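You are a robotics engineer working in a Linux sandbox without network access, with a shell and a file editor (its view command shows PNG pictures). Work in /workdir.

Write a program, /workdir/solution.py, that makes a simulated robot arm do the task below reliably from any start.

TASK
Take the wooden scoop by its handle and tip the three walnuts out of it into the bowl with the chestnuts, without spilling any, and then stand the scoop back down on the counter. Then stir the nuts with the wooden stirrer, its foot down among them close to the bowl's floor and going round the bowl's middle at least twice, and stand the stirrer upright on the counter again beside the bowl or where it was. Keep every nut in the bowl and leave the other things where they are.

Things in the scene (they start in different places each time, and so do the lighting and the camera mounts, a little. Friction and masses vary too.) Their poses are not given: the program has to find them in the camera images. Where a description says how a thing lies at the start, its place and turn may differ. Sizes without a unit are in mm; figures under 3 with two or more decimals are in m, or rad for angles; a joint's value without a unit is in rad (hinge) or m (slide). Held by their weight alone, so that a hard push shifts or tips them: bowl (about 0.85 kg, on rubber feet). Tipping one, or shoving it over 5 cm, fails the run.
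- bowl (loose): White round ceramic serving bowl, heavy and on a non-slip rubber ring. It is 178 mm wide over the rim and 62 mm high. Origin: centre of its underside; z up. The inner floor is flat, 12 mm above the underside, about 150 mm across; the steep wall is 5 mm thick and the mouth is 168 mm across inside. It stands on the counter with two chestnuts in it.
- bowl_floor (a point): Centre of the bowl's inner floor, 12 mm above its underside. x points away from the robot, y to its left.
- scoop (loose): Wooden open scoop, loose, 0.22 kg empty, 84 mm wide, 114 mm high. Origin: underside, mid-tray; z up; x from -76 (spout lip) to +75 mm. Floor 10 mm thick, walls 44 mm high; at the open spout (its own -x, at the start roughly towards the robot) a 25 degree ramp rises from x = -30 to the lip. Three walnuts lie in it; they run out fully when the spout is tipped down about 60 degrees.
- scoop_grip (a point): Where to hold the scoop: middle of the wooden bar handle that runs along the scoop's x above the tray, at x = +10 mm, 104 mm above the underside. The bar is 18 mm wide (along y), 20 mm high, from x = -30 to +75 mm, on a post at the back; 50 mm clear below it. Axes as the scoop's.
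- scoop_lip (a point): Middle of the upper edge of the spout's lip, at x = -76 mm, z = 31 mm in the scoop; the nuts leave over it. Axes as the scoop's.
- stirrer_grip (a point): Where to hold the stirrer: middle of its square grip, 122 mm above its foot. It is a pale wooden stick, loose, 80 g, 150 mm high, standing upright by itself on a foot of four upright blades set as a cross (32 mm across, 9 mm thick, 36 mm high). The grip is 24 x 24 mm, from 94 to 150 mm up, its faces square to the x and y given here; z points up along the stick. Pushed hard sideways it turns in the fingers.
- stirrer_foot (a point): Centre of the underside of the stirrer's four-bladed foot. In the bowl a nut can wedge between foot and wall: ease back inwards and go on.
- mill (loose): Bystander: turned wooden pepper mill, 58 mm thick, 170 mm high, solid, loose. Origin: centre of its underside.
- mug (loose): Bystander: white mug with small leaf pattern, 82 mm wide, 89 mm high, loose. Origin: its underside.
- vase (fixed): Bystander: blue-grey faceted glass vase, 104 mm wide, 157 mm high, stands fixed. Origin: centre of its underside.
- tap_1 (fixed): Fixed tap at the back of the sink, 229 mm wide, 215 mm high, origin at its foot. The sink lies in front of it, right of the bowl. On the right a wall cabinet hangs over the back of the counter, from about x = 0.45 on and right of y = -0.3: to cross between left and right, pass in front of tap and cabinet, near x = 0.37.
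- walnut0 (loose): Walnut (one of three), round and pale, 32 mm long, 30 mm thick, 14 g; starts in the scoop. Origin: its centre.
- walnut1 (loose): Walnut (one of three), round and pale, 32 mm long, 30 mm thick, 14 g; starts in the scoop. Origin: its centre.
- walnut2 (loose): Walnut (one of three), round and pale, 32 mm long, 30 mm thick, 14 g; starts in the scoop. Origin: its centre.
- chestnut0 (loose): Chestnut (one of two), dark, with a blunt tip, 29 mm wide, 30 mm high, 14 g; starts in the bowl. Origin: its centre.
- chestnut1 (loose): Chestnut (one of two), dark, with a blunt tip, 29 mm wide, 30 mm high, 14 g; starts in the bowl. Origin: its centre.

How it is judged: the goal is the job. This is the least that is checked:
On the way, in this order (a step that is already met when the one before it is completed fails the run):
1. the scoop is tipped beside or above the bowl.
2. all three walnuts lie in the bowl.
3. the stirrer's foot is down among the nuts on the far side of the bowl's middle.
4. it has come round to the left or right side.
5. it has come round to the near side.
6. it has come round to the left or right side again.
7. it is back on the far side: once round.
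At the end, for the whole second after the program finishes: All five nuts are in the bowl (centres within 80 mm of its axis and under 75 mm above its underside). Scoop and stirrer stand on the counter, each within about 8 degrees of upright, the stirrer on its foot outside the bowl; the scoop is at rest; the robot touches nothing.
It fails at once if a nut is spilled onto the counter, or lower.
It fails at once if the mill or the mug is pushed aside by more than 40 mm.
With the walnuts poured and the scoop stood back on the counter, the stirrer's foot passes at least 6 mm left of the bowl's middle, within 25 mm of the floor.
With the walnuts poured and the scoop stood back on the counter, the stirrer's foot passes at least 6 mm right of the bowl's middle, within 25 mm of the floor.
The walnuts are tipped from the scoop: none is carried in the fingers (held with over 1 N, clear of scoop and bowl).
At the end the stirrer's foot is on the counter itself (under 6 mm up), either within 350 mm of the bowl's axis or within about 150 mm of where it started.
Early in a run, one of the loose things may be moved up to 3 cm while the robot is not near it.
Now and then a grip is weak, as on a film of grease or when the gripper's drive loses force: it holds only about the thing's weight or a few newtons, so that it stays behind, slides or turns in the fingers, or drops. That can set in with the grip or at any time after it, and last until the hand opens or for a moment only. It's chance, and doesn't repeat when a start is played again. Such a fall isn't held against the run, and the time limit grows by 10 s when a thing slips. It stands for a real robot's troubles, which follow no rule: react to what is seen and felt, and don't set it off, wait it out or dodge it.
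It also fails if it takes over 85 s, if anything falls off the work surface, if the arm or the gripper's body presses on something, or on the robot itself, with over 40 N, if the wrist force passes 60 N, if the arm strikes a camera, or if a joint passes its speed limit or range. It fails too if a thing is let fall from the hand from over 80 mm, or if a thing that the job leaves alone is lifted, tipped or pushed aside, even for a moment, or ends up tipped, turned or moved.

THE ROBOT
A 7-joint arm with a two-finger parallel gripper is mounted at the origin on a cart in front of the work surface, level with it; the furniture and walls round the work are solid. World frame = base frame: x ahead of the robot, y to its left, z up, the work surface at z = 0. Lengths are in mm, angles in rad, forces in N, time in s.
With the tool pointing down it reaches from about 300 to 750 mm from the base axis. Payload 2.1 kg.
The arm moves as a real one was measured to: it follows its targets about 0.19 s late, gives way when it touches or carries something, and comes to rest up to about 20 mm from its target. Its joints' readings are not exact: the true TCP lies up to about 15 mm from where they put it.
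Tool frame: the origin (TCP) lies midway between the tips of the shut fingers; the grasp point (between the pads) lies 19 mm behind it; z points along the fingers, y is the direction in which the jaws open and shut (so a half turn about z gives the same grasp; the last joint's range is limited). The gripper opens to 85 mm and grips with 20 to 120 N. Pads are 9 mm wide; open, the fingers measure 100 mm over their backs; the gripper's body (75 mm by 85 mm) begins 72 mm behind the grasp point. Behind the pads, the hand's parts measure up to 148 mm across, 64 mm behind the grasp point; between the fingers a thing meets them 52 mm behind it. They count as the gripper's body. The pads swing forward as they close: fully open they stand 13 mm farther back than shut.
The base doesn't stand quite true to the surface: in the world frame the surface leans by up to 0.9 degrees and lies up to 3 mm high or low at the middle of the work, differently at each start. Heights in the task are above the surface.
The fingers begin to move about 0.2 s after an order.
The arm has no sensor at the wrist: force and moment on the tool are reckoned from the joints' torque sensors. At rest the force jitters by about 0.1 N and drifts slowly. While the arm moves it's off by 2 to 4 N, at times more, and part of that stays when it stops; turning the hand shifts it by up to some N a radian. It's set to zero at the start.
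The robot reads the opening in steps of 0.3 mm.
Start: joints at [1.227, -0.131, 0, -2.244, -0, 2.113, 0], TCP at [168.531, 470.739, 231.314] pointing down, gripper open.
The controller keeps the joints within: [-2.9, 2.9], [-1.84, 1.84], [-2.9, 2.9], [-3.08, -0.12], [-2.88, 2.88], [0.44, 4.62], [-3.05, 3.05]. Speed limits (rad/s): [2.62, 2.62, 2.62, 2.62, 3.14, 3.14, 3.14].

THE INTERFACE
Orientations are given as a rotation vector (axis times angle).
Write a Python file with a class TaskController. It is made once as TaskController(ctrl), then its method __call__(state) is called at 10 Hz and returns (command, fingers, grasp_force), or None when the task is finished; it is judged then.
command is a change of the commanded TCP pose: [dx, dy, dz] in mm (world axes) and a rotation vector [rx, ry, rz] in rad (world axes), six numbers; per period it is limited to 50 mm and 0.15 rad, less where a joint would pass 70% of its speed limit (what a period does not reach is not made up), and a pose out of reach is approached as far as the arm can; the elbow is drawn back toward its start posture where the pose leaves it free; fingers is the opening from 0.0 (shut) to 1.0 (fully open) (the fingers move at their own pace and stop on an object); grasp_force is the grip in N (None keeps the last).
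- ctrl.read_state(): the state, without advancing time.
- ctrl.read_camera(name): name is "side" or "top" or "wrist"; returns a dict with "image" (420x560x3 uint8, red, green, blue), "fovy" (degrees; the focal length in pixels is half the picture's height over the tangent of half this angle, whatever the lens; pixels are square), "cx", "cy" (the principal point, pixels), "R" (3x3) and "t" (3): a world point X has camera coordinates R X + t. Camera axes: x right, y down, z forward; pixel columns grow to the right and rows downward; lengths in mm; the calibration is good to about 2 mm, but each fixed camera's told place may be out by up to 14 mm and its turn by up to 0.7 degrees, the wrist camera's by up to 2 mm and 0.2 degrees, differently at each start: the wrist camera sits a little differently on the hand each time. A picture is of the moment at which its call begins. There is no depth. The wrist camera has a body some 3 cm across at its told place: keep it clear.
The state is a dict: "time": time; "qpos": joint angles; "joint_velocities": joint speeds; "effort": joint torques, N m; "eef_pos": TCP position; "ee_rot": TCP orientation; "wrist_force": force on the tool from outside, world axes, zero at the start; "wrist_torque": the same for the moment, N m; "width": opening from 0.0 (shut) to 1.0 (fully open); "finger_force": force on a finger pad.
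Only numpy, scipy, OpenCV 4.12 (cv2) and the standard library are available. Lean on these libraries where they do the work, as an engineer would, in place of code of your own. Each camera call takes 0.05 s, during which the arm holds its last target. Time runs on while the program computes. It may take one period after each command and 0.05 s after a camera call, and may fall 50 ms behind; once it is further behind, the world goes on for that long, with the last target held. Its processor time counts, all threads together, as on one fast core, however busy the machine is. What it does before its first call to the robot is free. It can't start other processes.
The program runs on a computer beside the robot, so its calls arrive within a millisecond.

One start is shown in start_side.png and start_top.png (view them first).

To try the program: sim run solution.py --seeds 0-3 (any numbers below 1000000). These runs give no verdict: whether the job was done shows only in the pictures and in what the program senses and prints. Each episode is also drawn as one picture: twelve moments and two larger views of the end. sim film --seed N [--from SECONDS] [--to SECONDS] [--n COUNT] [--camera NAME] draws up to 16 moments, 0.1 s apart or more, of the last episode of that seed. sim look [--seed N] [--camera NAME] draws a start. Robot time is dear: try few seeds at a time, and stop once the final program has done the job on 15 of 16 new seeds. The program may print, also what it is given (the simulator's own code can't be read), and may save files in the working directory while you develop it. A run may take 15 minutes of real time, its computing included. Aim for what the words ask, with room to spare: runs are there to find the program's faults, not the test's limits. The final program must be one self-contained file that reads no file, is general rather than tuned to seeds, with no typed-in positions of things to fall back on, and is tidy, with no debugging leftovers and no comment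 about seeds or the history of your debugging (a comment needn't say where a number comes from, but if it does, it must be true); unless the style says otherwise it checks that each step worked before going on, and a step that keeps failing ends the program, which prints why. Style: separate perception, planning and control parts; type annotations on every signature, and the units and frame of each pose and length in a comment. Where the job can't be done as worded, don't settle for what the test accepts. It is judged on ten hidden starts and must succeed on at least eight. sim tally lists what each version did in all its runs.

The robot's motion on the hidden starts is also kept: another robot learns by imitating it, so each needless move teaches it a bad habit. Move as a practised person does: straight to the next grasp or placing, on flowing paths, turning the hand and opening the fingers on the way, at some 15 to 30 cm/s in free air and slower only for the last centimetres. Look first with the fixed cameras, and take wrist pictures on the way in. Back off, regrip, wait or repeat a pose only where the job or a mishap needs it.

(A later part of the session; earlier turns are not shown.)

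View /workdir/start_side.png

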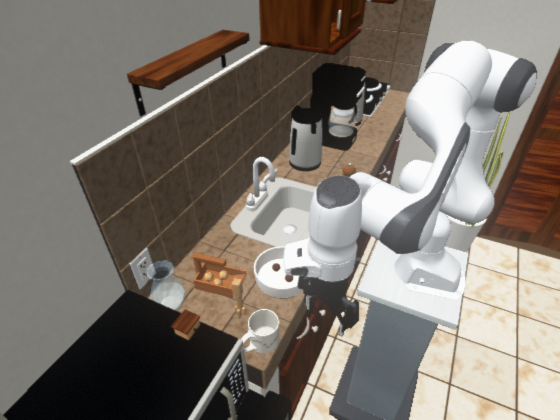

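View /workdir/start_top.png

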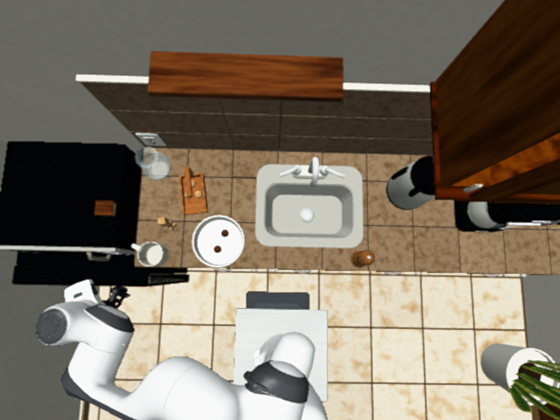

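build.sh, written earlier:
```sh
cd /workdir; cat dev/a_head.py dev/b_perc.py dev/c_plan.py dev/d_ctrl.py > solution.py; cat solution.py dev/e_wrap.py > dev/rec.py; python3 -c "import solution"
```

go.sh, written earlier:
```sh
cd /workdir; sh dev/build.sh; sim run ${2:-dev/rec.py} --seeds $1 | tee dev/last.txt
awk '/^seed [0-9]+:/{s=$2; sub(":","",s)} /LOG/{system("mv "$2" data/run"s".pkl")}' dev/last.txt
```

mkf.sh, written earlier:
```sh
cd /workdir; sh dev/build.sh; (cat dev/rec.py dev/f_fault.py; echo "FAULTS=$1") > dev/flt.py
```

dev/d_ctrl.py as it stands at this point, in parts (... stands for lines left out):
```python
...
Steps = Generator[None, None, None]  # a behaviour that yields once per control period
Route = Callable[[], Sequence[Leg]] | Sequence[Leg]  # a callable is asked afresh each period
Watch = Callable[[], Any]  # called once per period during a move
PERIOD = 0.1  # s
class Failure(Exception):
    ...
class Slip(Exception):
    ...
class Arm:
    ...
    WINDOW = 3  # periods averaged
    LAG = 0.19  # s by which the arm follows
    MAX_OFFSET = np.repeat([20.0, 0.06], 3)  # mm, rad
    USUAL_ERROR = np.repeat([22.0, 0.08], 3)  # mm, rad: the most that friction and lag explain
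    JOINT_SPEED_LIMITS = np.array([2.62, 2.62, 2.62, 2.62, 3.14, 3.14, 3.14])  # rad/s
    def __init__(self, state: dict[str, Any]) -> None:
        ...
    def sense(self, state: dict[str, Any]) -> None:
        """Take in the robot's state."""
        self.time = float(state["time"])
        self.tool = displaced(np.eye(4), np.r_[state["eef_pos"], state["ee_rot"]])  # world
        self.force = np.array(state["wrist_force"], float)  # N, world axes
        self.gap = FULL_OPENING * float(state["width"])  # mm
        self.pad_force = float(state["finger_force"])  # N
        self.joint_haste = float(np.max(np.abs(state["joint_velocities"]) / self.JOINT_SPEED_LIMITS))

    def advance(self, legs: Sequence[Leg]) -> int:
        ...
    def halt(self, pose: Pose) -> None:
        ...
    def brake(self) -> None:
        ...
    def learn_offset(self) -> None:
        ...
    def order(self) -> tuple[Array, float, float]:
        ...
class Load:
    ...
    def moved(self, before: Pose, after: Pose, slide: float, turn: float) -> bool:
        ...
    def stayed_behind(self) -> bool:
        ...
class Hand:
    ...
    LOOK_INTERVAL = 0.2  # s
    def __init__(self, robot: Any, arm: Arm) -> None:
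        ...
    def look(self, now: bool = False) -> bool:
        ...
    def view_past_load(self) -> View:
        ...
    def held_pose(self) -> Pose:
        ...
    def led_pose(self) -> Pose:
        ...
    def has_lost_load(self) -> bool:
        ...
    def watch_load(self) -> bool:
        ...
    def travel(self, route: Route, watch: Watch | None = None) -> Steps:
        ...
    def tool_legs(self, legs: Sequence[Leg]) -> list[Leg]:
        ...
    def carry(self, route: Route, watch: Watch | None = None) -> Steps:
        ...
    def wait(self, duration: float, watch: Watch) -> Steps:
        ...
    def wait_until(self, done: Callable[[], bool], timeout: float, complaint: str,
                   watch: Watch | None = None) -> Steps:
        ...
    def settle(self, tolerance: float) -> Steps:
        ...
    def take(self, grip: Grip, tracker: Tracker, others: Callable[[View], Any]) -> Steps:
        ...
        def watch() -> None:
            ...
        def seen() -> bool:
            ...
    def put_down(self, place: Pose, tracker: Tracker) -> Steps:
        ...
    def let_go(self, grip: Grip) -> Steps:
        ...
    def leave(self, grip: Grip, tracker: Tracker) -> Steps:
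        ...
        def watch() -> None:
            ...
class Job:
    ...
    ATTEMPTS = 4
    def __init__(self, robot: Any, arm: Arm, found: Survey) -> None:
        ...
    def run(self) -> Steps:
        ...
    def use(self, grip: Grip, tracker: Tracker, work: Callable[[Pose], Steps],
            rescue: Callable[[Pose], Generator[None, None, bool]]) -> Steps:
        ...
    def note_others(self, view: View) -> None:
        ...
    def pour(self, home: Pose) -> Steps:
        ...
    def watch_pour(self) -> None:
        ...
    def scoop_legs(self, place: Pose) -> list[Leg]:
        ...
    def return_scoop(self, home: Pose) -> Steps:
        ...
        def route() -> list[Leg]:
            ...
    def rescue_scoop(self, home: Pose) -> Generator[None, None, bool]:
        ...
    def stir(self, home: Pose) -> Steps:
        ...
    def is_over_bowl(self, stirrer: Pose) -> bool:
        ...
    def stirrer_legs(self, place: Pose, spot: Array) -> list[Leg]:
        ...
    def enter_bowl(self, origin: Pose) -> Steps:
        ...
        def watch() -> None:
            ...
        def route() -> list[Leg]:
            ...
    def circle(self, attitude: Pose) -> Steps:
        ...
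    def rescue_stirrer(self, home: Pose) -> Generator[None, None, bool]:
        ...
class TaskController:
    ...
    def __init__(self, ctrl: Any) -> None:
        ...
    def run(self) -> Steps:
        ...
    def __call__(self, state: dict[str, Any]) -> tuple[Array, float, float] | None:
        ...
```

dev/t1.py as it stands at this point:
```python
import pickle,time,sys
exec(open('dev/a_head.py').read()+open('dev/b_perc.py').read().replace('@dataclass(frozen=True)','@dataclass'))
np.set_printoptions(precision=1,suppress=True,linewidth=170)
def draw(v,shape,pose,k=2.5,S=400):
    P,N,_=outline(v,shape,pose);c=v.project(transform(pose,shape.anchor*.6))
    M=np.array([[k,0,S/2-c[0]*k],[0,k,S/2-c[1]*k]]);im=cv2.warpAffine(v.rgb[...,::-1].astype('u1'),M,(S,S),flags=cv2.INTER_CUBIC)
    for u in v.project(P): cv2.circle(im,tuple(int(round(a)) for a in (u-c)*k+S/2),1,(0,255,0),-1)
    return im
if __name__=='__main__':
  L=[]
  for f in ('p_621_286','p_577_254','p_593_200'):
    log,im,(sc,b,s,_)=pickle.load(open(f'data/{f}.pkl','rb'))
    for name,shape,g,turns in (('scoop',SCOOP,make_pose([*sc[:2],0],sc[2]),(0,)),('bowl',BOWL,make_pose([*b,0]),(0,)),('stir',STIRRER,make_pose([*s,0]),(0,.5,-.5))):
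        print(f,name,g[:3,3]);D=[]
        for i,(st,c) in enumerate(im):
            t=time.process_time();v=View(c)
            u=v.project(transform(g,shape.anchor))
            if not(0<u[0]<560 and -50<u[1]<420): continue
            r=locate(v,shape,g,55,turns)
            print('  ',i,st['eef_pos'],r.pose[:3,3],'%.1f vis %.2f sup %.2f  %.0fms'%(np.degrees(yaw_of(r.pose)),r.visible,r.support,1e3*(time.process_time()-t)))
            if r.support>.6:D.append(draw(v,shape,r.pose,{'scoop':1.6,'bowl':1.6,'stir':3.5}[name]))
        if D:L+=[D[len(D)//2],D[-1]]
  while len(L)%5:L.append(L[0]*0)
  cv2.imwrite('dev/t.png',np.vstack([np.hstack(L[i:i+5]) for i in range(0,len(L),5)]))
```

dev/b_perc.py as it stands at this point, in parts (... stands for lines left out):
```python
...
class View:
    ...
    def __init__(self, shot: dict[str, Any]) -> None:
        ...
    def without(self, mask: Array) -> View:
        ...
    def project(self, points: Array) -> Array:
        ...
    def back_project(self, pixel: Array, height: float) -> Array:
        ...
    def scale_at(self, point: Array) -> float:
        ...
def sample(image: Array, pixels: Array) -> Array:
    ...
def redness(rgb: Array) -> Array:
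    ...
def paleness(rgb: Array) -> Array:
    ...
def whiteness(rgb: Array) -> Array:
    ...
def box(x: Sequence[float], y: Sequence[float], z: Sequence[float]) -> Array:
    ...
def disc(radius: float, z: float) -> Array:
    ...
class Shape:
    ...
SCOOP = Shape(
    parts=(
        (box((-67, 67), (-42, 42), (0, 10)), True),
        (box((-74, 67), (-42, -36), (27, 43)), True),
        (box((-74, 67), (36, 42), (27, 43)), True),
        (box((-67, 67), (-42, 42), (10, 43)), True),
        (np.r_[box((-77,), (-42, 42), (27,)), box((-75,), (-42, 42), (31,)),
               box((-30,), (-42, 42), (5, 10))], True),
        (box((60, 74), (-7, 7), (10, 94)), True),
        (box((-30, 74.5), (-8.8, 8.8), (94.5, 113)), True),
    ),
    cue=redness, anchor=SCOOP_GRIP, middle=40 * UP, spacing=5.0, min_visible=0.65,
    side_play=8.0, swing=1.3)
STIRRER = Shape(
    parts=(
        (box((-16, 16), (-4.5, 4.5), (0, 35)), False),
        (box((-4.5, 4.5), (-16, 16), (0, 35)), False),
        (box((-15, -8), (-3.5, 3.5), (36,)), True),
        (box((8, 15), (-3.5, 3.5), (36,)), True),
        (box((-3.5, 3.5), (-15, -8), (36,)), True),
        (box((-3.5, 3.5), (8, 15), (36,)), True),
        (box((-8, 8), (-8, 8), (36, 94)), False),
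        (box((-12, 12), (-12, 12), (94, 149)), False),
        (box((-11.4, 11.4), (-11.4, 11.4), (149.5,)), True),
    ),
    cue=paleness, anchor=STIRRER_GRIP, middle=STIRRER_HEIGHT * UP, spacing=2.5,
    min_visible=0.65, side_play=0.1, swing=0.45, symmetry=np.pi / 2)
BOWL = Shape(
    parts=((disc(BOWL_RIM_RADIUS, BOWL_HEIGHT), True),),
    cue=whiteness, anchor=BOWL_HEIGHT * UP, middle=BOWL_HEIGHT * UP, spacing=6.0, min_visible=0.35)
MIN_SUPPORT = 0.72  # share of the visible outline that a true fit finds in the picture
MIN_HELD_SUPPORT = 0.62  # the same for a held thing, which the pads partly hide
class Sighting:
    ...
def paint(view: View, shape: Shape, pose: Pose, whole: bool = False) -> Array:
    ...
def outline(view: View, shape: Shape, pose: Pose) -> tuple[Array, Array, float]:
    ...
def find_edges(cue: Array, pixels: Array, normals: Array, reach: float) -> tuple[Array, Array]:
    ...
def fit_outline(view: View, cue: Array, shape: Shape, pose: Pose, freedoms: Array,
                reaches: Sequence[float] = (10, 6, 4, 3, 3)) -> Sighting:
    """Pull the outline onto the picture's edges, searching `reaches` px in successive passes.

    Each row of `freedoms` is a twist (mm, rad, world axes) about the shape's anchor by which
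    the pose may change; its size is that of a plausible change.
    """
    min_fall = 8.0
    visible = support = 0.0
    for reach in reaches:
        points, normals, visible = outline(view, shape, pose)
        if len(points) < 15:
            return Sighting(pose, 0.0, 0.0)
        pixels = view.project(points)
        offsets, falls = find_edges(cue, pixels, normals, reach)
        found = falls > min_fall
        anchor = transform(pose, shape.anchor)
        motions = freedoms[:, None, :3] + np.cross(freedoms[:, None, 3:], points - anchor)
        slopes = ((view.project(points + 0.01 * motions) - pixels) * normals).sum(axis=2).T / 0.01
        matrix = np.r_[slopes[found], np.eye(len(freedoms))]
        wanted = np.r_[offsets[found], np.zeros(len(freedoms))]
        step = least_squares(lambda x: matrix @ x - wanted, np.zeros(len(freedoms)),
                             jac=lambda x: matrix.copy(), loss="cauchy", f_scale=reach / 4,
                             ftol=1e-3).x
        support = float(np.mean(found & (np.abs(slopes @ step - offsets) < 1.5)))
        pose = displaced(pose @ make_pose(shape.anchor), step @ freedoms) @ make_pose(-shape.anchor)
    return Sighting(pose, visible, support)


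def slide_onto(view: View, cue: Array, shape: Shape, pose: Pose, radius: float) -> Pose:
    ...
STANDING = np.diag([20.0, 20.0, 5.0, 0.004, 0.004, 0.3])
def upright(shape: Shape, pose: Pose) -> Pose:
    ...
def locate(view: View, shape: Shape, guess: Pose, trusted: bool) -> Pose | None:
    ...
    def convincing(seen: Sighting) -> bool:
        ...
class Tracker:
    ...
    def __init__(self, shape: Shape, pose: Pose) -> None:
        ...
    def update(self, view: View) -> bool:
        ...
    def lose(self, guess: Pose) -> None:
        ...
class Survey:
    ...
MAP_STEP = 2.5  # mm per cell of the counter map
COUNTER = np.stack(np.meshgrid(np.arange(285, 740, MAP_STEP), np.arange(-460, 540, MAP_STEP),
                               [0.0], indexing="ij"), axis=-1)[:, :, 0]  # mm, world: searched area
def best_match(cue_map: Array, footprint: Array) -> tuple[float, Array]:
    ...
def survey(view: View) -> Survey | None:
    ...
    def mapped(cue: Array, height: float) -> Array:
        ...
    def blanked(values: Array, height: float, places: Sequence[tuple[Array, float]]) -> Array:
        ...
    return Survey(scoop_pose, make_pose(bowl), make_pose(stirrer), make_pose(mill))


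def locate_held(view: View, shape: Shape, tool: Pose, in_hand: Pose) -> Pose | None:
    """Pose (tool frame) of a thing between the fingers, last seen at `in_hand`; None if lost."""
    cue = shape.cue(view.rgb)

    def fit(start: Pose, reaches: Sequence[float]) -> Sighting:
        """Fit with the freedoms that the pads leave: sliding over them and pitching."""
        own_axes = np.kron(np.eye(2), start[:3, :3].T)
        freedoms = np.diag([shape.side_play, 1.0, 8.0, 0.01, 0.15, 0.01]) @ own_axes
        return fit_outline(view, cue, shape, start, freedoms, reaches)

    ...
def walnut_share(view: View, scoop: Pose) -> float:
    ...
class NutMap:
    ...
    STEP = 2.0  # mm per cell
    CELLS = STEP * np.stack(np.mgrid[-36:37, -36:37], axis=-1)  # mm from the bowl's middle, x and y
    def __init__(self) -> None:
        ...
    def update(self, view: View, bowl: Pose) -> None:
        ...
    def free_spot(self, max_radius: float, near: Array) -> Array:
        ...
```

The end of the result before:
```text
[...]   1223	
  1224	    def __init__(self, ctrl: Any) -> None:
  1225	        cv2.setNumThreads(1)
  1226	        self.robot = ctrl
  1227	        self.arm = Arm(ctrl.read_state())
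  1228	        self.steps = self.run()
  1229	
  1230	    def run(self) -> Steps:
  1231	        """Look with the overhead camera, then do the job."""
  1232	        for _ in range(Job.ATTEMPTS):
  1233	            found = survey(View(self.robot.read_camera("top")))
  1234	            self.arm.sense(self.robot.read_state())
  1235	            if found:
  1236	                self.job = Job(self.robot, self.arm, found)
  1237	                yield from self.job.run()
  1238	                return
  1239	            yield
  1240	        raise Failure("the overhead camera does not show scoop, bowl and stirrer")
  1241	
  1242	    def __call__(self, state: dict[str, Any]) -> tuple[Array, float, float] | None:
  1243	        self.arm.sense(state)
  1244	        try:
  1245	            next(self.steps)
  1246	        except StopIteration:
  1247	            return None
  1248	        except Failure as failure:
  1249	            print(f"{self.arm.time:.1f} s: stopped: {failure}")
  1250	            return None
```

```bash
cd /workdir && sed -n 296,372p solution.py; echo ......; sed -n 924,970p solution.py; cat dev/rec.py dev/go.sh; awk 'length>100{print FILENAME": "FNR}' solution.py; python3 -m pyflakes solution.py
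```

```text
        wanted = np.r_[offsets[found], np.zeros(len(freedoms))]
        step = least_squares(lambda x: matrix @ x - wanted, np.zeros(len(freedoms)),
                             jac=lambda x: matrix.copy(), loss="cauchy", f_scale=reach / 4,
                             ftol=1e-3).x
        support = float(np.mean(found & (np.abs(slopes @ step - offsets) < 1.5)))
        pose = displaced(pose @ make_pose(shape.anchor), step @ freedoms) @ make_pose(-shape.anchor)
    return Sighting(pose, visible, support)


def slide_onto(view: View, cue: Array, shape: Shape, pose: Pose, radius: float) -> Pose:
    """`pose` slid level, by up to `radius` mm, to where the shape stands out best in `cue`."""
    inside = cv2.resize(paint(view, shape, pose), None, fx=0.5, fy=0.5).astype(np.float32)
    ring = cv2.dilate(inside, np.ones((9, 9))) - inside
    if not inside.any() or not ring.any():
        return pose
    x, y, w, h = cv2.boundingRect((inside + ring).astype(np.uint8))
    kernel = (inside / inside.sum() - ring / ring.sum())[y:y + h, x:x + w]
    centre = transform(pose, shape.middle)
    pad = int(0.5 * radius * view.scale_at(centre)) + 1
    small = cv2.resize(cue, None, fx=0.5, fy=0.5, interpolation=cv2.INTER_AREA)
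    level = float(np.median(small))
    small = np.pad(np.maximum(small, level), pad, constant_values=level)
    scores = cv2.matchTemplate(small[y:y + h + 2 * pad, x:x + w + 2 * pad], kernel, cv2.TM_CCORR)
    shift = 2.0 * (np.array(cv2.minMaxLoc(scores)[3]) - pad)
    return shifted(pose, view.back_project(view.project(centre) + shift, centre[2]) - centre)


# Freedoms of a standing thing. The small tilts cover the lean of the counter and of the wrist.
STANDING = np.diag([20.0, 20.0, 5.0, 0.004, 0.004, 0.3])


def upright(shape: Shape, pose: Pose) -> Pose:
    """`pose` with its tilt taken out about the shape's anchor."""
    return make_pose(transform(pose, shape.anchor), yaw_of(pose)) @ make_pose(-shape.anchor)


def locate(view: View, shape: Shape, guess: Pose, trusted: bool) -> Pose | None:
    """World pose of a standing thing near `guess`, or None if the picture does not show it.

    A `trusted` guess is tried as it is before any search, and its turn is kept in the search.
    """
    def convincing(seen: Sighting) -> bool:
        return seen.visible >= shape.min_visible and seen.support >= MIN_SUPPORT

    cue = shape.cue(view.rgb)
    if trusted:
        seen = fit_outline(view, cue, shape, guess, STANDING, (10, 5, 3, 3))
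        if convincing(seen):
            return seen.pose
    start = slide_onto(view, cue, shape, guess, 45.0 if trusted else 75.0)
    turns = (0.0,) if trusted or shape.symmetry > np.pi else (0.0, -0.5, 0.5)
    tries = [fit_outline(view, cue, shape, start @ make_pose((0, 0, 0), turn), STANDING, (10, 5))
             for turn in turns]
    best = max(tries, key=lambda sighting: sighting.support)
    seen = fit_outline(view, cue, shape, best.pose, STANDING, (4, 3, 3))
    return seen.pose if convincing(seen) else None


class Tracker:
    """Keeps the best estimate of where a standing thing is, from wrist pictures."""

    def __init__(self, shape: Shape, pose: Pose) -> None:
        self.shape = shape
        self.pose = pose  # world
        self.sightings = 0  # none means that the pose is only a guess

    def update(self, view: View) -> bool:
        """Take in a picture; True if the thing was recognised in it, standing upright."""
        shape = self.shape
        column, row = view.project(transform(self.pose, shape.middle))
        if not (-30 < column < view.rgb.shape[1] + 30 and -30 < row < view.rgb.shape[0]):
            return False
        pose = locate(view, shape, self.pose, trusted=self.sightings > 0)
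        if pose is None or tilt_of(pose) > 0.12 or abs(pose[2, 3] - self.pose[2, 3]) > 30.0:
            return False
        spare_turn = shape.symmetry * round((yaw_of(pose) - yaw_of(self.pose)) / shape.symmetry)
        self.pose = upright(shape, pose) @ make_pose((0, 0, 0), -spare_turn)
......
        yield from self.travel(lambda: reach_route(start, grip, tracker.pose, seen())[:-2], watch)
        yield from self.wait_until(seen, 2.0, f"the wrist camera does not find the {grip.name}",
                                   watch)
        yield from self.travel(lambda: reach_route(start, grip, tracker.pose, True)[-3:], watch)
        yield from self.settle(7.0)
        arm.opening, arm.yielding = 0.0, True
        deadline = arm.time + 1.0
        while arm.time < deadline and arm.pad_force < 0.5 * grip.force:
            yield
        arm.yielding = False
        if abs(arm.gap - grip.thickness) > 7.0:
            raise Slip("the fingers did not close on its grip")
        if arm.pad_force < 0.5 * grip.force:
            raise Slip("the grip has no force")
        self.look(now=True)
        planned = np.linalg.inv(self.view_tool) @ tracker.pose
        in_hand = locate_held(self.view, grip.shape, self.view_tool, planned)
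        if in_hand is None:
            raise Slip("it is not seen in the fingers")
        origin = self.view_tool @ in_hand
        self.load = Load(grip, origin, in_hand, in_hand, origin)
        yield from self.carry([Leg(shifted(origin, 20.0 * UP), LIFT_OFF_SPEED)])

    def put_down(self, place: Pose, tracker: Tracker) -> Steps:
        """Lower the held thing to `place` (world) until it is felt to stand, and let go."""
        arm = self.arm
        airborne = carrying = arm.force[2]  # N: upward force at the start, and lately
        if self.led_pose()[2, 3] > place[2, 3] + 10.0:
            yield from self.carry([Leg(shifted(place, 10.0 * UP), NEAR_SPEED)])
        heights = deque([np.inf] * 3, 3)  # mm above the place, in the last periods
        deadline = arm.time + 2.5
        while arm.time < deadline:
            height = self.held_pose()[2, 3] - place[2, 3]
            heights.append(height)
            arm.yielding = height < 6.0
            stalled = heights[0] - height < 0.5
            if arm.force[2] - airborne > 8.0 or self.has_lost_load():
                break
            if arm.yielding and (stalled or arm.force[2] - carrying > 2.5):
                break
            if height > 12.0:
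                self.watch_load()
                carrying += 0.5 * (arm.force[2] - carrying)
            arm.advance(self.tool_legs([Leg(shifted(place, -14.0 * UP), TOUCH_SPEED)]))
            yield
        else:
            raise Failure(f"the {self.load.grip.name} does not come to stand")
"""Tip the walnuts from the scoop into the bowl, then stir them with the stirrer.

Lengths are in mm, angles in rad, forces in N and times in s. A pose is a 4x4 matrix; unless
its comment says otherwise it is given in the world (robot base) frame. The file has four
parts: geometry, perception, planning and control.
"""
from __future__ import annotations

import copy
import itertools
from collections import deque
from collections.abc import Callable, Generator, Iterable, Sequence
from dataclasses import dataclass
from typing import Any

import cv2
import numpy as np
from scipy.optimize import least_squares
from scipy.spatial.transform import Rotation

Array = np.ndarray
Pose = np.ndarray

# =============================================================================================
# Geometry
# =============================================================================================

UP = np.array([0.0, 0.0, 1.0])

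BOWL_RIM_RADIUS = 89.0  # mm, outside
BOWL_MOUTH_RADIUS = 84.0  # mm, inside
BOWL_HEIGHT = 62.0  # mm above the bowl's underside
BOWL_FLOOR = 12.0  # mm above the bowl's underside
NUT_SIZE = 30.0  # mm
SCOOP_GRIP = np.array([10.0, 0.0, 104.0])  # mm, scoop frame
SCOOP_LIP = np.array([-76.0, 0.0, 31.0])  # mm, scoop frame
SCOOP_HALF_WIDTH = 42.0  # mm
SCOOP_HEIGHT = 114.0  # mm
STIRRER_GRIP = np.array([0.0, 0.0, 122.0])  # mm, stirrer frame (origin under the foot)
STIRRER_HEIGHT = 150.0  # mm
MILL_RADIUS = 29.0  # mm
MUG_HEIGHT = 89.0  # mm
PAD_SETBACK = 19.0  # mm from the TCP back to the grasp point
FULL_OPENING = 85.0  # mm


def make_pose(position: Iterable[float], yaw: float = 0.0, pitch: float = 0.0) -> Pose:
    """Pose at `position` (mm), turned by `yaw` about z and then by `pitch` about its own y."""
    pose = np.eye(4)
    pose[:3, :3] = Rotation.from_euler("ZY", [yaw, pitch]).as_matrix()
    pose[:3, 3] = list(position)
    return pose


def transform(pose: Pose, points: Array) -> Array:
    """Points (mm) given in the frame `pose`, expressed in the frame that `pose` is given in."""
    return points @ pose[:3, :3].T + pose[:3, 3]


def displaced(pose: Pose, twist: Array) -> Pose:
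    """`pose` shifted by twist[:3] (mm) and turned about its origin by twist[3:] (rad)."""
    moved = pose.copy()
    moved[:3, :3] = Rotation.from_rotvec(twist[3:]).as_matrix() @ pose[:3, :3]
    moved[:3, 3] += twist[:3]
    return moved


def shifted(pose: Pose, offset: Array) -> Pose:
    """`pose` shifted by `offset` (mm, world axes)."""
    return displaced(pose, np.r_[offset, 0.0, 0.0, 0.0])


def twist_between(start: Pose, end: Pose) -> Array:
    """The twist (mm, rad) for which displaced(start, twist) equals `end`."""
    turn = Rotation.from_matrix(end[:3, :3] @ start[:3, :3].T).as_rotvec()
    return np.r_[end[:3, 3] - start[:3, 3], turn]


def pitched(pose: Pose, pivot: Array, angle: float) -> Pose:
    """`pose` turned by `angle` about its own y through `pivot` (mm, its own frame)."""
    return pose @ make_pose(pivot, pitch=angle) @ make_pose(-pivot)


def yaw_of(pose: Pose) -> float:
    """Heading (rad) of the pose's x axis, read from its y axis so that pitch has no effect."""
    return float(np.arctan2(-pose[0, 1], pose[1, 1]))


def tilt_of(pose: Pose) -> float:
    """Angle (rad) between the pose's z axis and the vertical."""
    return float(np.arccos(np.clip(pose[2, 2], -1.0, 1.0)))


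def norm(vector: Array) -> float:
    """Length of a vector."""
    return float(np.linalg.norm(vector))


# =============================================================================================
# Perception
# =============================================================================================

class View:
    """One picture (float RGB) with its calibration."""

    def __init__(self, shot: dict[str, Any]) -> None:
        self.rgb = cv2.GaussianBlur(shot["image"].astype(np.float32), (0, 0), 0.7)
        self.rotation = np.asarray(shot["R"])  # world to camera
        self.translation = np.asarray(shot["t"])  # mm, camera frame
        self.centre = np.array([shot["cx"], shot["cy"]])  # px
        self.focal = 0.5 * self.rgb.shape[0] / np.tan(np.radians(shot["fovy"]) / 2)  # px
        self.origin = -self.rotation.T @ self.translation  # mm, world
        self.clear = (self.rgb[..., 0] > 24.0).astype(np.uint8)  # not the black hand

    def without(self, mask: Array) -> View:
        """This view with the pixels of `mask`, and a margin round them, marked as hidden."""
        view = copy.copy(self)
        view.clear = self.clear & (cv2.dilate(mask, np.ones((11, 11))) == 0)
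        return view

    def project(self, points: Array) -> Array:
        """Pixels of world points (mm)."""
        local = points @ self.rotation.T + self.translation
        return self.focal * local[..., :2] / np.maximum(local[..., 2:], 1.0) + self.centre

    def back_project(self, pixel: Array, height: float) -> Array:
        """World point (mm) at z = `height` (mm) that is seen at `pixel`."""
        ray = self.rotation.T @ np.r_[(pixel - self.centre) / self.focal, 1.0]
        return self.origin + ray * (height - self.origin[2]) / ray[2]

    def scale_at(self, point: Array) -> float:
        """Pixels per mm at a world point (mm)."""
        return float(self.focal / max((self.rotation @ point + self.translation)[2], 1.0))


def sample(image: Array, pixels: Array) -> Array:
    """Values of `image` at an (n, m, 2) array of pixels; zero outside the picture."""
    return cv2.remap(image, pixels.astype(np.float32), None, cv2.INTER_LINEAR)


def redness(rgb: Array) -> Array:
    """High on the orange wood of scoop and mill, whether lit or shaded."""
    return 100.0 * np.log((rgb[..., 0] + 4.0) / (rgb[..., 2] + 4.0))


def paleness(rgb: Array) -> Array:
    """High on lit pale wood; low on the counter, on orange wood and on white."""
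    red, green, blue = cv2.split(rgb)
    return np.minimum(3.2 * green - red - 2.0 * blue, red - blue)


def whiteness(rgb: Array) -> Array:
    """High on white, the more so where it is lit."""
    return 100.0 * rgb[..., 2] / (rgb[..., 0] + 20.0) + 0.3 * rgb[..., 2]


def box(x: Sequence[float], y: Sequence[float], z: Sequence[float]) -> Array:
    """Corners (mm) of the box with the given extents; a single z makes it a flat face."""
    return np.array(list(itertools.product(x, y, z)), float)


def disc(radius: float, z: float) -> Array:
    """Points (mm) round a level circle about the z axis."""
    angles = np.linspace(0.0, 2 * np.pi, 36, endpoint=False)
    return np.c_[radius * np.cos(angles), radius * np.sin(angles), np.full(angles.size, z)]


@dataclass(frozen=True)
class Shape:
    """How a thing looks: convex parts (mm, its own frame), listed from the bottom up.

    A part marked True stands out in the picture `cue`; one marked False only hides others.
    """

    parts: tuple[tuple[Array, bool], ...]
    cue: Callable[[Array], Array]
    anchor: Array  # mm, own frame: the point about which pose corrections turn
    middle: Array  # mm, own frame: the middle of what stands out, seen from above
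    spacing: float  # px between outline samples
    min_visible: float  # share of the outline that must be in view to fix the pose
    side_play: float = 0.0  # mm it may plausibly slide along its own x when held
    swing: float = 0.0  # rad it may plausibly pitch between the pads
    symmetry: float = 2 * np.pi  # rad about z after which it looks the same


SCOOP = Shape(
    parts=(
        (box((-67, 67), (-42, 42), (0, 10)), True),
        (box((-74, 67), (-42, -36), (27, 43)), True),
        (box((-74, 67), (36, 42), (27, 43)), True),
        (box((-67, 67), (-42, 42), (10, 43)), True),
        (np.r_[box((-77,), (-42, 42), (27,)), box((-75,), (-42, 42), (31,)),
               box((-30,), (-42, 42), (5, 10))], True),
        (box((60, 74), (-7, 7), (10, 94)), True),
        (box((-30, 74.5), (-8.8, 8.8), (94.5, 113)), True),
    ),
    cue=redness, anchor=SCOOP_GRIP, middle=40 * UP, spacing=5.0, min_visible=0.65,
    side_play=8.0, swing=1.3)

STIRRER = Shape(
    parts=(
        (box((-16, 16), (-4.5, 4.5), (0, 35)), False),
        (box((-4.5, 4.5), (-16, 16), (0, 35)), False),
        (box((-15, -8), (-3.5, 3.5), (36,)), True),
        (box((8, 15), (-3.5, 3.5), (36,)), True),
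        (box((-3.5, 3.5), (-15, -8), (36,)), True),
        (box((-3.5, 3.5), (8, 15), (36,)), True),
        (box((-8, 8), (-8, 8), (36, 94)), False),
        (box((-12, 12), (-12, 12), (94, 149)), False),
        (box((-11.4, 11.4), (-11.4, 11.4), (149.5,)), True),
< truncated lines 336-1087 >
... arm.yielding and (stalled or arm.force[2] - carrying > 2.5):
                break
            if height > 12.0:
                self.watch_load()
                carrying += 0.5 * (arm.force[2] - carrying)
            arm.advance(self.tool_legs([Leg(shifted(place, -14.0 * UP), TOUCH_SPEED)]))
            yield
        else:
            raise Failure(f"the {self.load.grip.name} does not come to stand")
        arm.halt(at_height(arm.lead, arm.tool[2, 3] - 1.0))
        tracker.pose = at_height(upright(tracker.shape, self.held_pose()), place[2, 3])
        yield from self.let_go(self.load.grip)

    def let_go(self, grip: Grip) -> Steps:
        """Open the fingers and wait until they are off the thing."""
        self.load, self.arm.opening = None, grip.opening
        yield from self.wait_until(lambda: self.arm.gap > grip.thickness + 4.0, 1.5,
                                   "the fingers do not open")
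        self.arm.yielding = False

    def leave(self, grip: Grip, tracker: Tracker) -> Steps:
        """Lift the open hand off a thing just put down, and see that it stands."""
        known = tracker.sightings

        def watch() -> None:
            if tracker.sightings == known and self.look():
                tracker.update(self.view)

        clear = shifted(grip.tool_pose(tracker.pose), 75.0 * UP)
        yield from self.travel([Leg(shifted(self.arm.lead, 40.0 * UP), CARRY_SPEED),
                                Leg(clear, CARRY_SPEED, FREE_TURN_RATE)], watch)
        yield from self.wait_until(lambda: tracker.sightings > known, 2.0,
                                   f"the {grip.name} is not seen standing", watch)


class Job:
    """The steps of the task, each of which checks its outcome."""

    ATTEMPTS = 4

    def __init__(self, robot: Any, arm: Arm, found: Survey) -> None:
        self.arm = arm
        self.hand = Hand(robot, arm)
        self.survey = found
        self.scoop = Tracker(SCOOP, found.scoop)
        self.bowl = Tracker(BOWL, found.bowl)
        self.stirrer_hold, heading = plan_stirrer_hold(found.stirrer)
        self.stirrer = Tracker(STIRRER, make_pose(found.stirrer[:3, 3], heading))
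        self.nuts = NutMap()
        self.homes: dict[str, Pose] = {}  # world: where each thing stood when first taken
        self.poured = False
        self.turns_stirred = 0.0

    def run(self) -> Steps:
        """Do the whole job."""
        yield from self.use(SCOOP_HOLD, self.scoop, self.pour, self.rescue_scoop)
        yield from self.hand.leave(SCOOP_HOLD, self.scoop)
        yield from self.use(self.stirrer_hold, self.stirrer, self.stir, self.rescue_stirrer)
        yield from self.hand.leave(self.stirrer_hold, self.stirrer)
        yield from self.hand.settle(10.0)

    def use(self, grip: Grip, tracker: Tracker, work: Callable[[Pose], Steps],
            rescue: Callable[[Pose], Generator[None, None, bool]]) -> Steps:
        """Take a thing and work with it; after a slip, put it down and take it again."""
        hand = self.hand
        for _ in range(self.ATTEMPTS):
            try:
                yield from hand.take(grip, tracker, self.note_others)
                yield from work(self.homes.setdefault(grip.name, hand.load.origin))
                return
            except Slip as slip:
                print(f"{self.arm.time:.1f} s: {grip.name}: {slip}")
            self.arm.yielding = False
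            self.arm.brake()
            load = hand.load
            if load:
                home = self.homes.setdefault(grip.name, load.origin)
                load.slipped = True
                try:
                    if not load.stayed_behind():
                        yield from hand.wait(0.35, hand.watch_load)
                    if not load.stayed_behind():
                        if (yield from rescue(home)):
                            return
                        continue
                except Slip as slip:
                    print(f"{self.arm.time:.1f} s: {grip.name}: {slip}")
                tracker.lose(at_height(load.last_seen, home[2, 3]))
            yield from hand.let_go(grip)
        raise Failure(f"the {grip.name} keeps slipping")

    def note_others(self, view: View) -> None:
        """Use a picture taken on the way to the scoop to find bowl and stirrer as well."""
        if not self.poured:
            self.bowl.update(view)
            if not self.stirrer.sightings:
                self.stirrer.update(view)

    # ---- pouring ----

    def pour(self, home: Pose) -> Steps:
        """Carry the scoop to the bowl, tip it until it is empty and stand it back at `home`."""
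        hand = self.hand
        if not self.poured:
            origin = hand.load.origin
            yield from hand.carry(lambda: self.scoop_legs(origin), self.watch_pour)
            if not self.bowl.sightings:
                raise Failure("the wrist camera has not found the bowl")
            tilts = np.linspace(0.0, POUR_TILT, 9)[1:]
            yield from hand.carry(tipping_route(self.bowl.pose, tilts, TIP_RATE), self.watch_pour)
            yield from hand.wait(0.3, self.watch_pour)
            if not self.poured:
                steeper = tipping_route(self.bowl.pose, [POUR_TILT + 0.2], TIP_RATE)
                yield from hand.carry(steeper, self.watch_pour)
                yield from hand.wait_until(lambda: self.poured, 3.0,
                                           "a walnut stays in the scoop", self.watch_pour)
        yield from self.return_scoop(home)

    def watch_pour(self) -> None:
        """Watch the grip, the bowl while the scoop is level, and the tray once it is tipped."""
        hand = self.hand
        if hand.watch_load():
            scoop = hand.view_tool @ hand.load.in_hand
            if tip_of(scoop) < 0.2:
                self.bowl.update(hand.view_past_load())
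            elif tip_of(scoop) > 0.8 and not hand.load.misses:
                self.poured = walnut_share(hand.view, scoop) < 0.008

    def scoop_legs(self, place: Pose) -> list[Leg]:
        """Scoop legs from its `place` (world) to above the bowl."""
        mill = shifted(self.survey.mill, self.bowl.pose[:3, 3] - self.survey.bowl[:3, 3])
        way = scoop_way(place, self.bowl.pose, [mill, self.stirrer.pose])
        return [Leg(pose, CARRY_SPEED) for pose in way]

    def return_scoop(self, home: Pose) -> Steps:
        """Bring the scoop level and stand it at `home` (world), from wherever it is held."""
        hand = self.hand
        lifted, via, _ = self.scoop_legs(home)
        start = hand.led_pose()
        tilts = np.arange(tip_of(start), 0.1, -0.14)[1:]
        if norm(transform(start, SCOOP_LIP)[:2] - self.bowl.pose[:2, 3]) > BOWL_RIM_RADIUS:
            tilts = tilts[:0]
        distance = norm((start - home)[:2, 3])
        onward = [via, lifted] if distance > norm((via.goal - home)[:2, 3]) else [lifted]

        def route() -> list[Leg]:
            """Level it over the bowl, never tipping it back up if it has swung, then go home."""
            lesser = np.clip(tilts, 0.0, max(tip_of(hand.led_pose()), 0.0))
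            return tipping_route(self.bowl.pose, lesser, TURN_RATE) + onward

        if distance > 15.0:
            yield from hand.carry(route)
        yield from hand.put_down(home, self.scoop)

    def rescue_scoop(self, home: Pose) -> Generator[None, None, bool]:
        """Stand a slipping scoop back at `home` (world); True if its work is done."""
        yield from self.return_scoop(home)
        return self.poured

    # ---- stirring ----

    def stir(self, home: Pose) -> Steps:
        """Carry the stirrer into the bowl, circle among the nuts and stand it back at `home`."""
        hand = self.hand
        origin = hand.load.origin
        if self.turns_stirred < STIR_TURNS:
            if not self.is_over_bowl(origin):
                yield from self.enter_bowl(origin)
            yield from self.circle(origin)
        spot = (hand.led_pose() - self.bowl.pose)[:2, 3]
        yield from hand.carry(self.stirrer_legs(home, spot)[::-1])
        yield from hand.put_down(home, self.stirrer)

    def is_over_bowl(self, stirrer: Pose) -> bool:
        """Whether the foot of the stirrer (world pose) is within the bowl's mouth."""
        return norm((stirrer - self.bowl.pose)[:2, 3]) < BOWL_MOUTH_RADIUS

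    def stirrer_legs(self, place: Pose, spot: Array) -> list[Leg]:
        """Stirrer legs from its `place` (world) to above `spot` (mm from the bowl's middle)."""
        way = stirrer_way(place, self.bowl.pose, spot, self.scoop.pose)
        return [Leg(pose, FREE_SPEED) for pose in way]

    def enter_bowl(self, origin: Pose) -> Steps:
        """Carry the stirrer from `origin` (world) into the bowl, where no nut lies."""
        hand = self.hand
        spot = np.zeros(2)  # mm from the bowl's middle

        def watch() -> None:
            if hand.watch_load() and hand.held_pose()[2, 3] > self.bowl.pose[2, 3] + BOWL_HEIGHT:
                view = hand.view_past_load()
                if self.bowl.update(view):
                    self.nuts.update(view, self.bowl.pose)
                    spot[:] = self.nuts.free_spot(ENTRY_RADIUS, spot)

        def route() -> list[Leg]:
            low = stir_pose(origin, self.bowl.pose, spot)
            return self.stirrer_legs(origin, spot) + [
                Leg(shifted(low, 30.0 * UP), NEAR_SPEED), Leg(low, 90.0)]

        yield from hand.carry(route, watch)

    def circle(self, attitude: Pose) -> Steps:
        """Lead the foot round the bowl's middle, easing inwards when a nut wedges.

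        The stirrer is kept turned as in `attitude` (world pose).
        """
        arm, hand, bowl = self.arm, self.hand, self.bowl.pose
        start = complex(*(hand.led_pose() - bowl)[:2, 3])
        radius, angle = abs(start), float(np.angle(start))
        free_force = arm.force[:2].copy()  # N
        previous = 0j
        deadline = arm.time + 16.0
        while self.turns_stirred < STIR_TURNS:
            if arm.time > deadline:
                raise Failure("the stirrer does not get round the bowl")
            hand.watch_load()
            x, y, z = (hand.held_pose() - bowl)[:3, 3]
            foot = complex(x, y)
            low = z < BOWL_FLOOR + STIR_CLEARANCE + 9.0
            if low and min(abs(foot), abs(previous)) > 12.0:
                self.turns_stirred += float(np.angle(foot / previous)) / (2 * np.pi)
            previous = foot
            push = arm.force[:2] - free_force
            if norm(push) > 5.0:
                radius = max(radius - 4.0, 16.0)
            else:
                free_force += 0.05 * push
                radius = min(radius + 5.0, STIR_RADIUS)
            angle += STIR_RATE * PERIOD
            spot = radius * np.array([np.cos(angle), np.sin(angle)])
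            arm.advance(hand.tool_legs([Leg(stir_pose(attitude, bowl, spot), CARRY_SPEED)]))
            arm.yielding = True
            yield
        arm.yielding = False

    def rescue_stirrer(self, home: Pose) -> Generator[None, None, bool]:
        """Stand a slipping stirrer at `home` (world) or in the bowl, whichever is nearer.

        Returns True if its work is done.
        """
        hand, bowl = self.hand, self.bowl.pose
        stirrer = hand.held_pose()
        spot = (stirrer - bowl)[:2, 3]
        from_home = norm((stirrer - home)[:2, 3])
        if from_home < norm(spot):
            if from_home > 20.0:
                yield from hand.carry(self.stirrer_legs(home, spot)[:1])
            yield from hand.put_down(home, self.stirrer)
            return self.turns_stirred >= STIR_TURNS
        if stirrer[2, 3] > bowl[2, 3] + BOWL_FLOOR + NUT_SIZE:
            spot = self.nuts.free_spot(ENTRY_RADIUS, spot)
        if not self.is_over_bowl(stirrer):
            yield from hand.carry(self.stirrer_legs(home, spot)[-1:])
        spot *= min(1.0, 26.0 / max(norm(spot), 1.0))
        place = shifted(stir_pose(home, bowl, spot), -STIR_CLEARANCE * UP)
        yield from hand.put_down(place, self.stirrer)
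        return False


class TaskController:
    """Runs the job, one control period per call."""

    def __init__(self, ctrl: Any) -> None:
        cv2.setNumThreads(1)
        self.robot = ctrl
        self.arm = Arm(ctrl.read_state())
        self.steps = self.run()

    def run(self) -> Steps:
        """Look with the overhead camera, then do the job."""
        for _ in range(Job.ATTEMPTS):
            found = survey(View(self.robot.read_camera("top")))
            self.arm.sense(self.robot.read_state())
            if found:
                self.job = Job(self.robot, self.arm, found)
                yield from self.job.run()
                return
            yield
        raise Failure("the overhead camera does not show scoop, bowl and stirrer")

    def __call__(self, state: dict[str, Any]) -> tuple[Array, float, float] | None:
        self.arm.sense(state)
        try:
            next(self.steps)
        except StopIteration:
            return None
        except Failure as failure:
            print(f"{self.arm.time:.1f} s: stopped: {failure}")
            return None
        return self.arm.order()


import pickle as _pk, time as _tm, traceback as _tb
_Base = TaskController
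class _Rec:
    def __init__(s, c): s.c=c; s.im=[]; s.owner=None
    def read_state(s): return s.c.read_state()
    def read_camera(s, n):
        st=s.c.read_state(); d=s.c.read_camera(n); L=s.owner.job.hand.load if hasattr(s.owner,'job') else None
        s.im.append((n,st,dict(d,image=cv2.imencode('.jpg',d['image'],[1,96,cv2.IMWRITE_JPEG_SAMPLING_FACTOR,cv2.IMWRITE_JPEG_SAMPLING_FACTOR_444])[1]),None if L is None else (L.grip.name,L.in_hand.copy()))); return d
class TaskController(_Base):
    def __init__(s, ctrl):
        s.rec=_Rec(ctrl); s.rec.owner=s; s.log=[]; super().__init__(s.rec)
    def __call__(s, st):
        t=_tm.process_time()
        try: r=super().__call__(st)
        except Exception: print(_tb.format_exc()); r=None
        g=s.steps; names=[]
        while g is not None and getattr(g,'gi_frame',None) is not None: names.append(g.gi_code.co_name); g=g.gi_yieldfrom
        j=s.job; L=j.hand.load
        s.log.append(dict(st=st,ref=s.arm.history[-1][1],off=s.arm.offset.copy(),ph='/'.join(names[3:]) or '/'.join(names),cpu=_tm.process_time()-t,
            inh=None if L is None else L.in_hand.copy(),bowl=j.bowl.pose if hasattr(j,'bowl') else None,cmd=r,turns=j.turns_stirred,
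            scoop=j.scoop.pose if hasattr(j,'bowl') else None,stir=j.stirrer.pose if hasattr(j,'bowl') else None))
        if r is None or st['time']>84.5:
            fn='/workdir/data/r_%d.pkl'%(_tm.time_ns()//1000%10**9)
            _pk.dump((s.log,s.rec.im),open(fn,'wb')); print('LOG',fn,'turns %.2f'%j.turns_stirred)
        return r
cd /workdir; sh dev/build.sh; sim run ${2:-dev/rec.py} --seeds $1 | tee dev/last.txt
awk '/^seed [0-9]+:/{s=$2; sub(":","",s)} /^ *LOG/{system("mv "$2" data/run"s".pkl")}' dev/last.txt
solution.py: 713
```

```bash
cd /workdir && python3 - <<'E'
import re
p='dev/d_ctrl.py'; s=open(p).read()
s=s.replace('''        self.joint_haste = float(np.max(np.abs(state["joint_velocities"]) / self.JOINT_SPEED_LIMITS))
''','''        shares = np.abs(state["joint_velocities"]) / self.JOINT_SPEED_LIMITS
        self.joint_haste = float(shares.max())  # the greatest share of a joint's speed limit
''')
s=s.replace('''                self.job = Job(self.robot, self.arm, found)
                yield from self.job.run()
''','''                yield from Job(self.robot, self.arm, found).run()
''')
open(p,'w').write(s)
p='dev/b_perc.py'; s=open(p).read()
s=s.replace("reaches: Sequence[float] = (10, 6, 4, 3, 3)) -> Sighting","reaches: Sequence[float]) -> Sighting")
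open(p,'w').write(s)
E
cat dev/build.sh; ls dev; cat dev/mkf.sh
```

```bash
cd /workdir && cat dev/ends.py; sim tally | tail -30
```

```text
cd /workdir; cat dev/a_head.py dev/b_perc.py dev/c_plan.py dev/d_ctrl.py > solution.py; cat solution.py dev/e_wrap.py > dev/rec.py; python3 -c "import solution"
a_head.py
an.py
b_perc.py
build.sh
c_plan.py
d_ctrl.py
e_wrap.py
ends.py
f_fault.py
flt.py
go.sh
kin.py
last.txt
m.py
m10.py
m2.py
m3.py
m4.py
m5.py
m6.py
m7.py
m8.py
m9.py
mkf.sh
probe0.py
probe1.py
rec.py
s.png
show.py
t.png
t1.py
t2.py
t2b.py
t3.py
t4.py
top.py
cd /workdir; sh dev/build.sh; (cat dev/rec.py dev/f_fault.py; echo "FAULTS=$1") > dev/flt.py
```

```text
import sys,glob,cv2,numpy as np,os
L=[]
for s in sys.argv[1:]:
    f=max(glob.glob(f'/workdir/pics/film_*_{s}.png'),key=os.path.getmtime);im=cv2.imread(f)[675:]
    a=cv2.resize(im[:,:600],(400,300),interpolation=cv2.INTER_AREA);b=cv2.resize(im[130:310,720:1080],(600,300),interpolation=cv2.INTER_CUBIC)
    c=np.hstack([a,b]);cv2.putText(c,s,(405,25),0,.9,(0,255,255),2);L.append(c)
if len(L)%2:L.append(L[0]*0)
cv2.imwrite('/workdir/dev/s.png',np.vstack([np.hstack(L[i:i+2]) for i in range(0,len(L),2)]))
versions 1-2: 15 runs
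version 3, dev/rec.py: 1 runs, on seeds 0; peak wrist force 5 N, highest fall 45 mm, largest shift of a thing to be left alone 0 mm
version 4, dev/rec.py: 4 runs, on seeds 1-4; peak wrist force 7 N, highest fall 46 mm, largest shift of a thing to be left alone 0 mm
version 5, dev/rec.py: 8 runs, on seeds 5-12; peak wrist force 7 N, highest fall 43 mm, largest shift of a thing to be left alone 0 mm
version 6, dev/flt.py: 1 runs, on seeds 13; peak wrist force 9 N, highest fall 35 mm, largest shift of a thing to be left alone 0 mm
version 7, dev/flt.py: 1 runs, on seeds 14; peak wrist force 4 N, highest fall 39 mm, largest shift of a thing to be left alone 0 mm
version 8, dev/flt.py: 1 runs, on seeds 14; peak wrist force 4 N, highest fall 34 mm, largest shift of a thing to be left alone 0 mm
version 9, dev/rec.py: 2 runs, on seeds 1,12; peak wrist force 9 N, highest fall 40 mm, largest shift of a thing to be left alone 0 mm
version 10, dev/flt.py: 1 runs, on seeds 14; peak wrist force 28 N, highest fall 34 mm, largest shift of a thing to be left alone 0 mm
version 11, dev/flt.py: 2 runs, on seeds 4,15; peak wrist force 10 N, highest fall 859 mm, largest shift of a thing to be left alone 0 mm
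version 12, dev/flt.py: 2 runs, on seeds 3,14; peak wrist force 13 N, highest fall 45 mm, largest shift of a thing to be left alone 0 mm
version 13, dev/flt.py: 2 runs, on seeds 3,14; peak wrist force 6 N, highest fall 43 mm, largest shift of a thing to be left alone 0 mm
version 14, dev/flt.py: 1 runs, on seeds 15; peak wrist force 6 N, highest fall 40 mm, largest shift of a thing to be left alone 0 mm
The program as it stands hasn't run.
```

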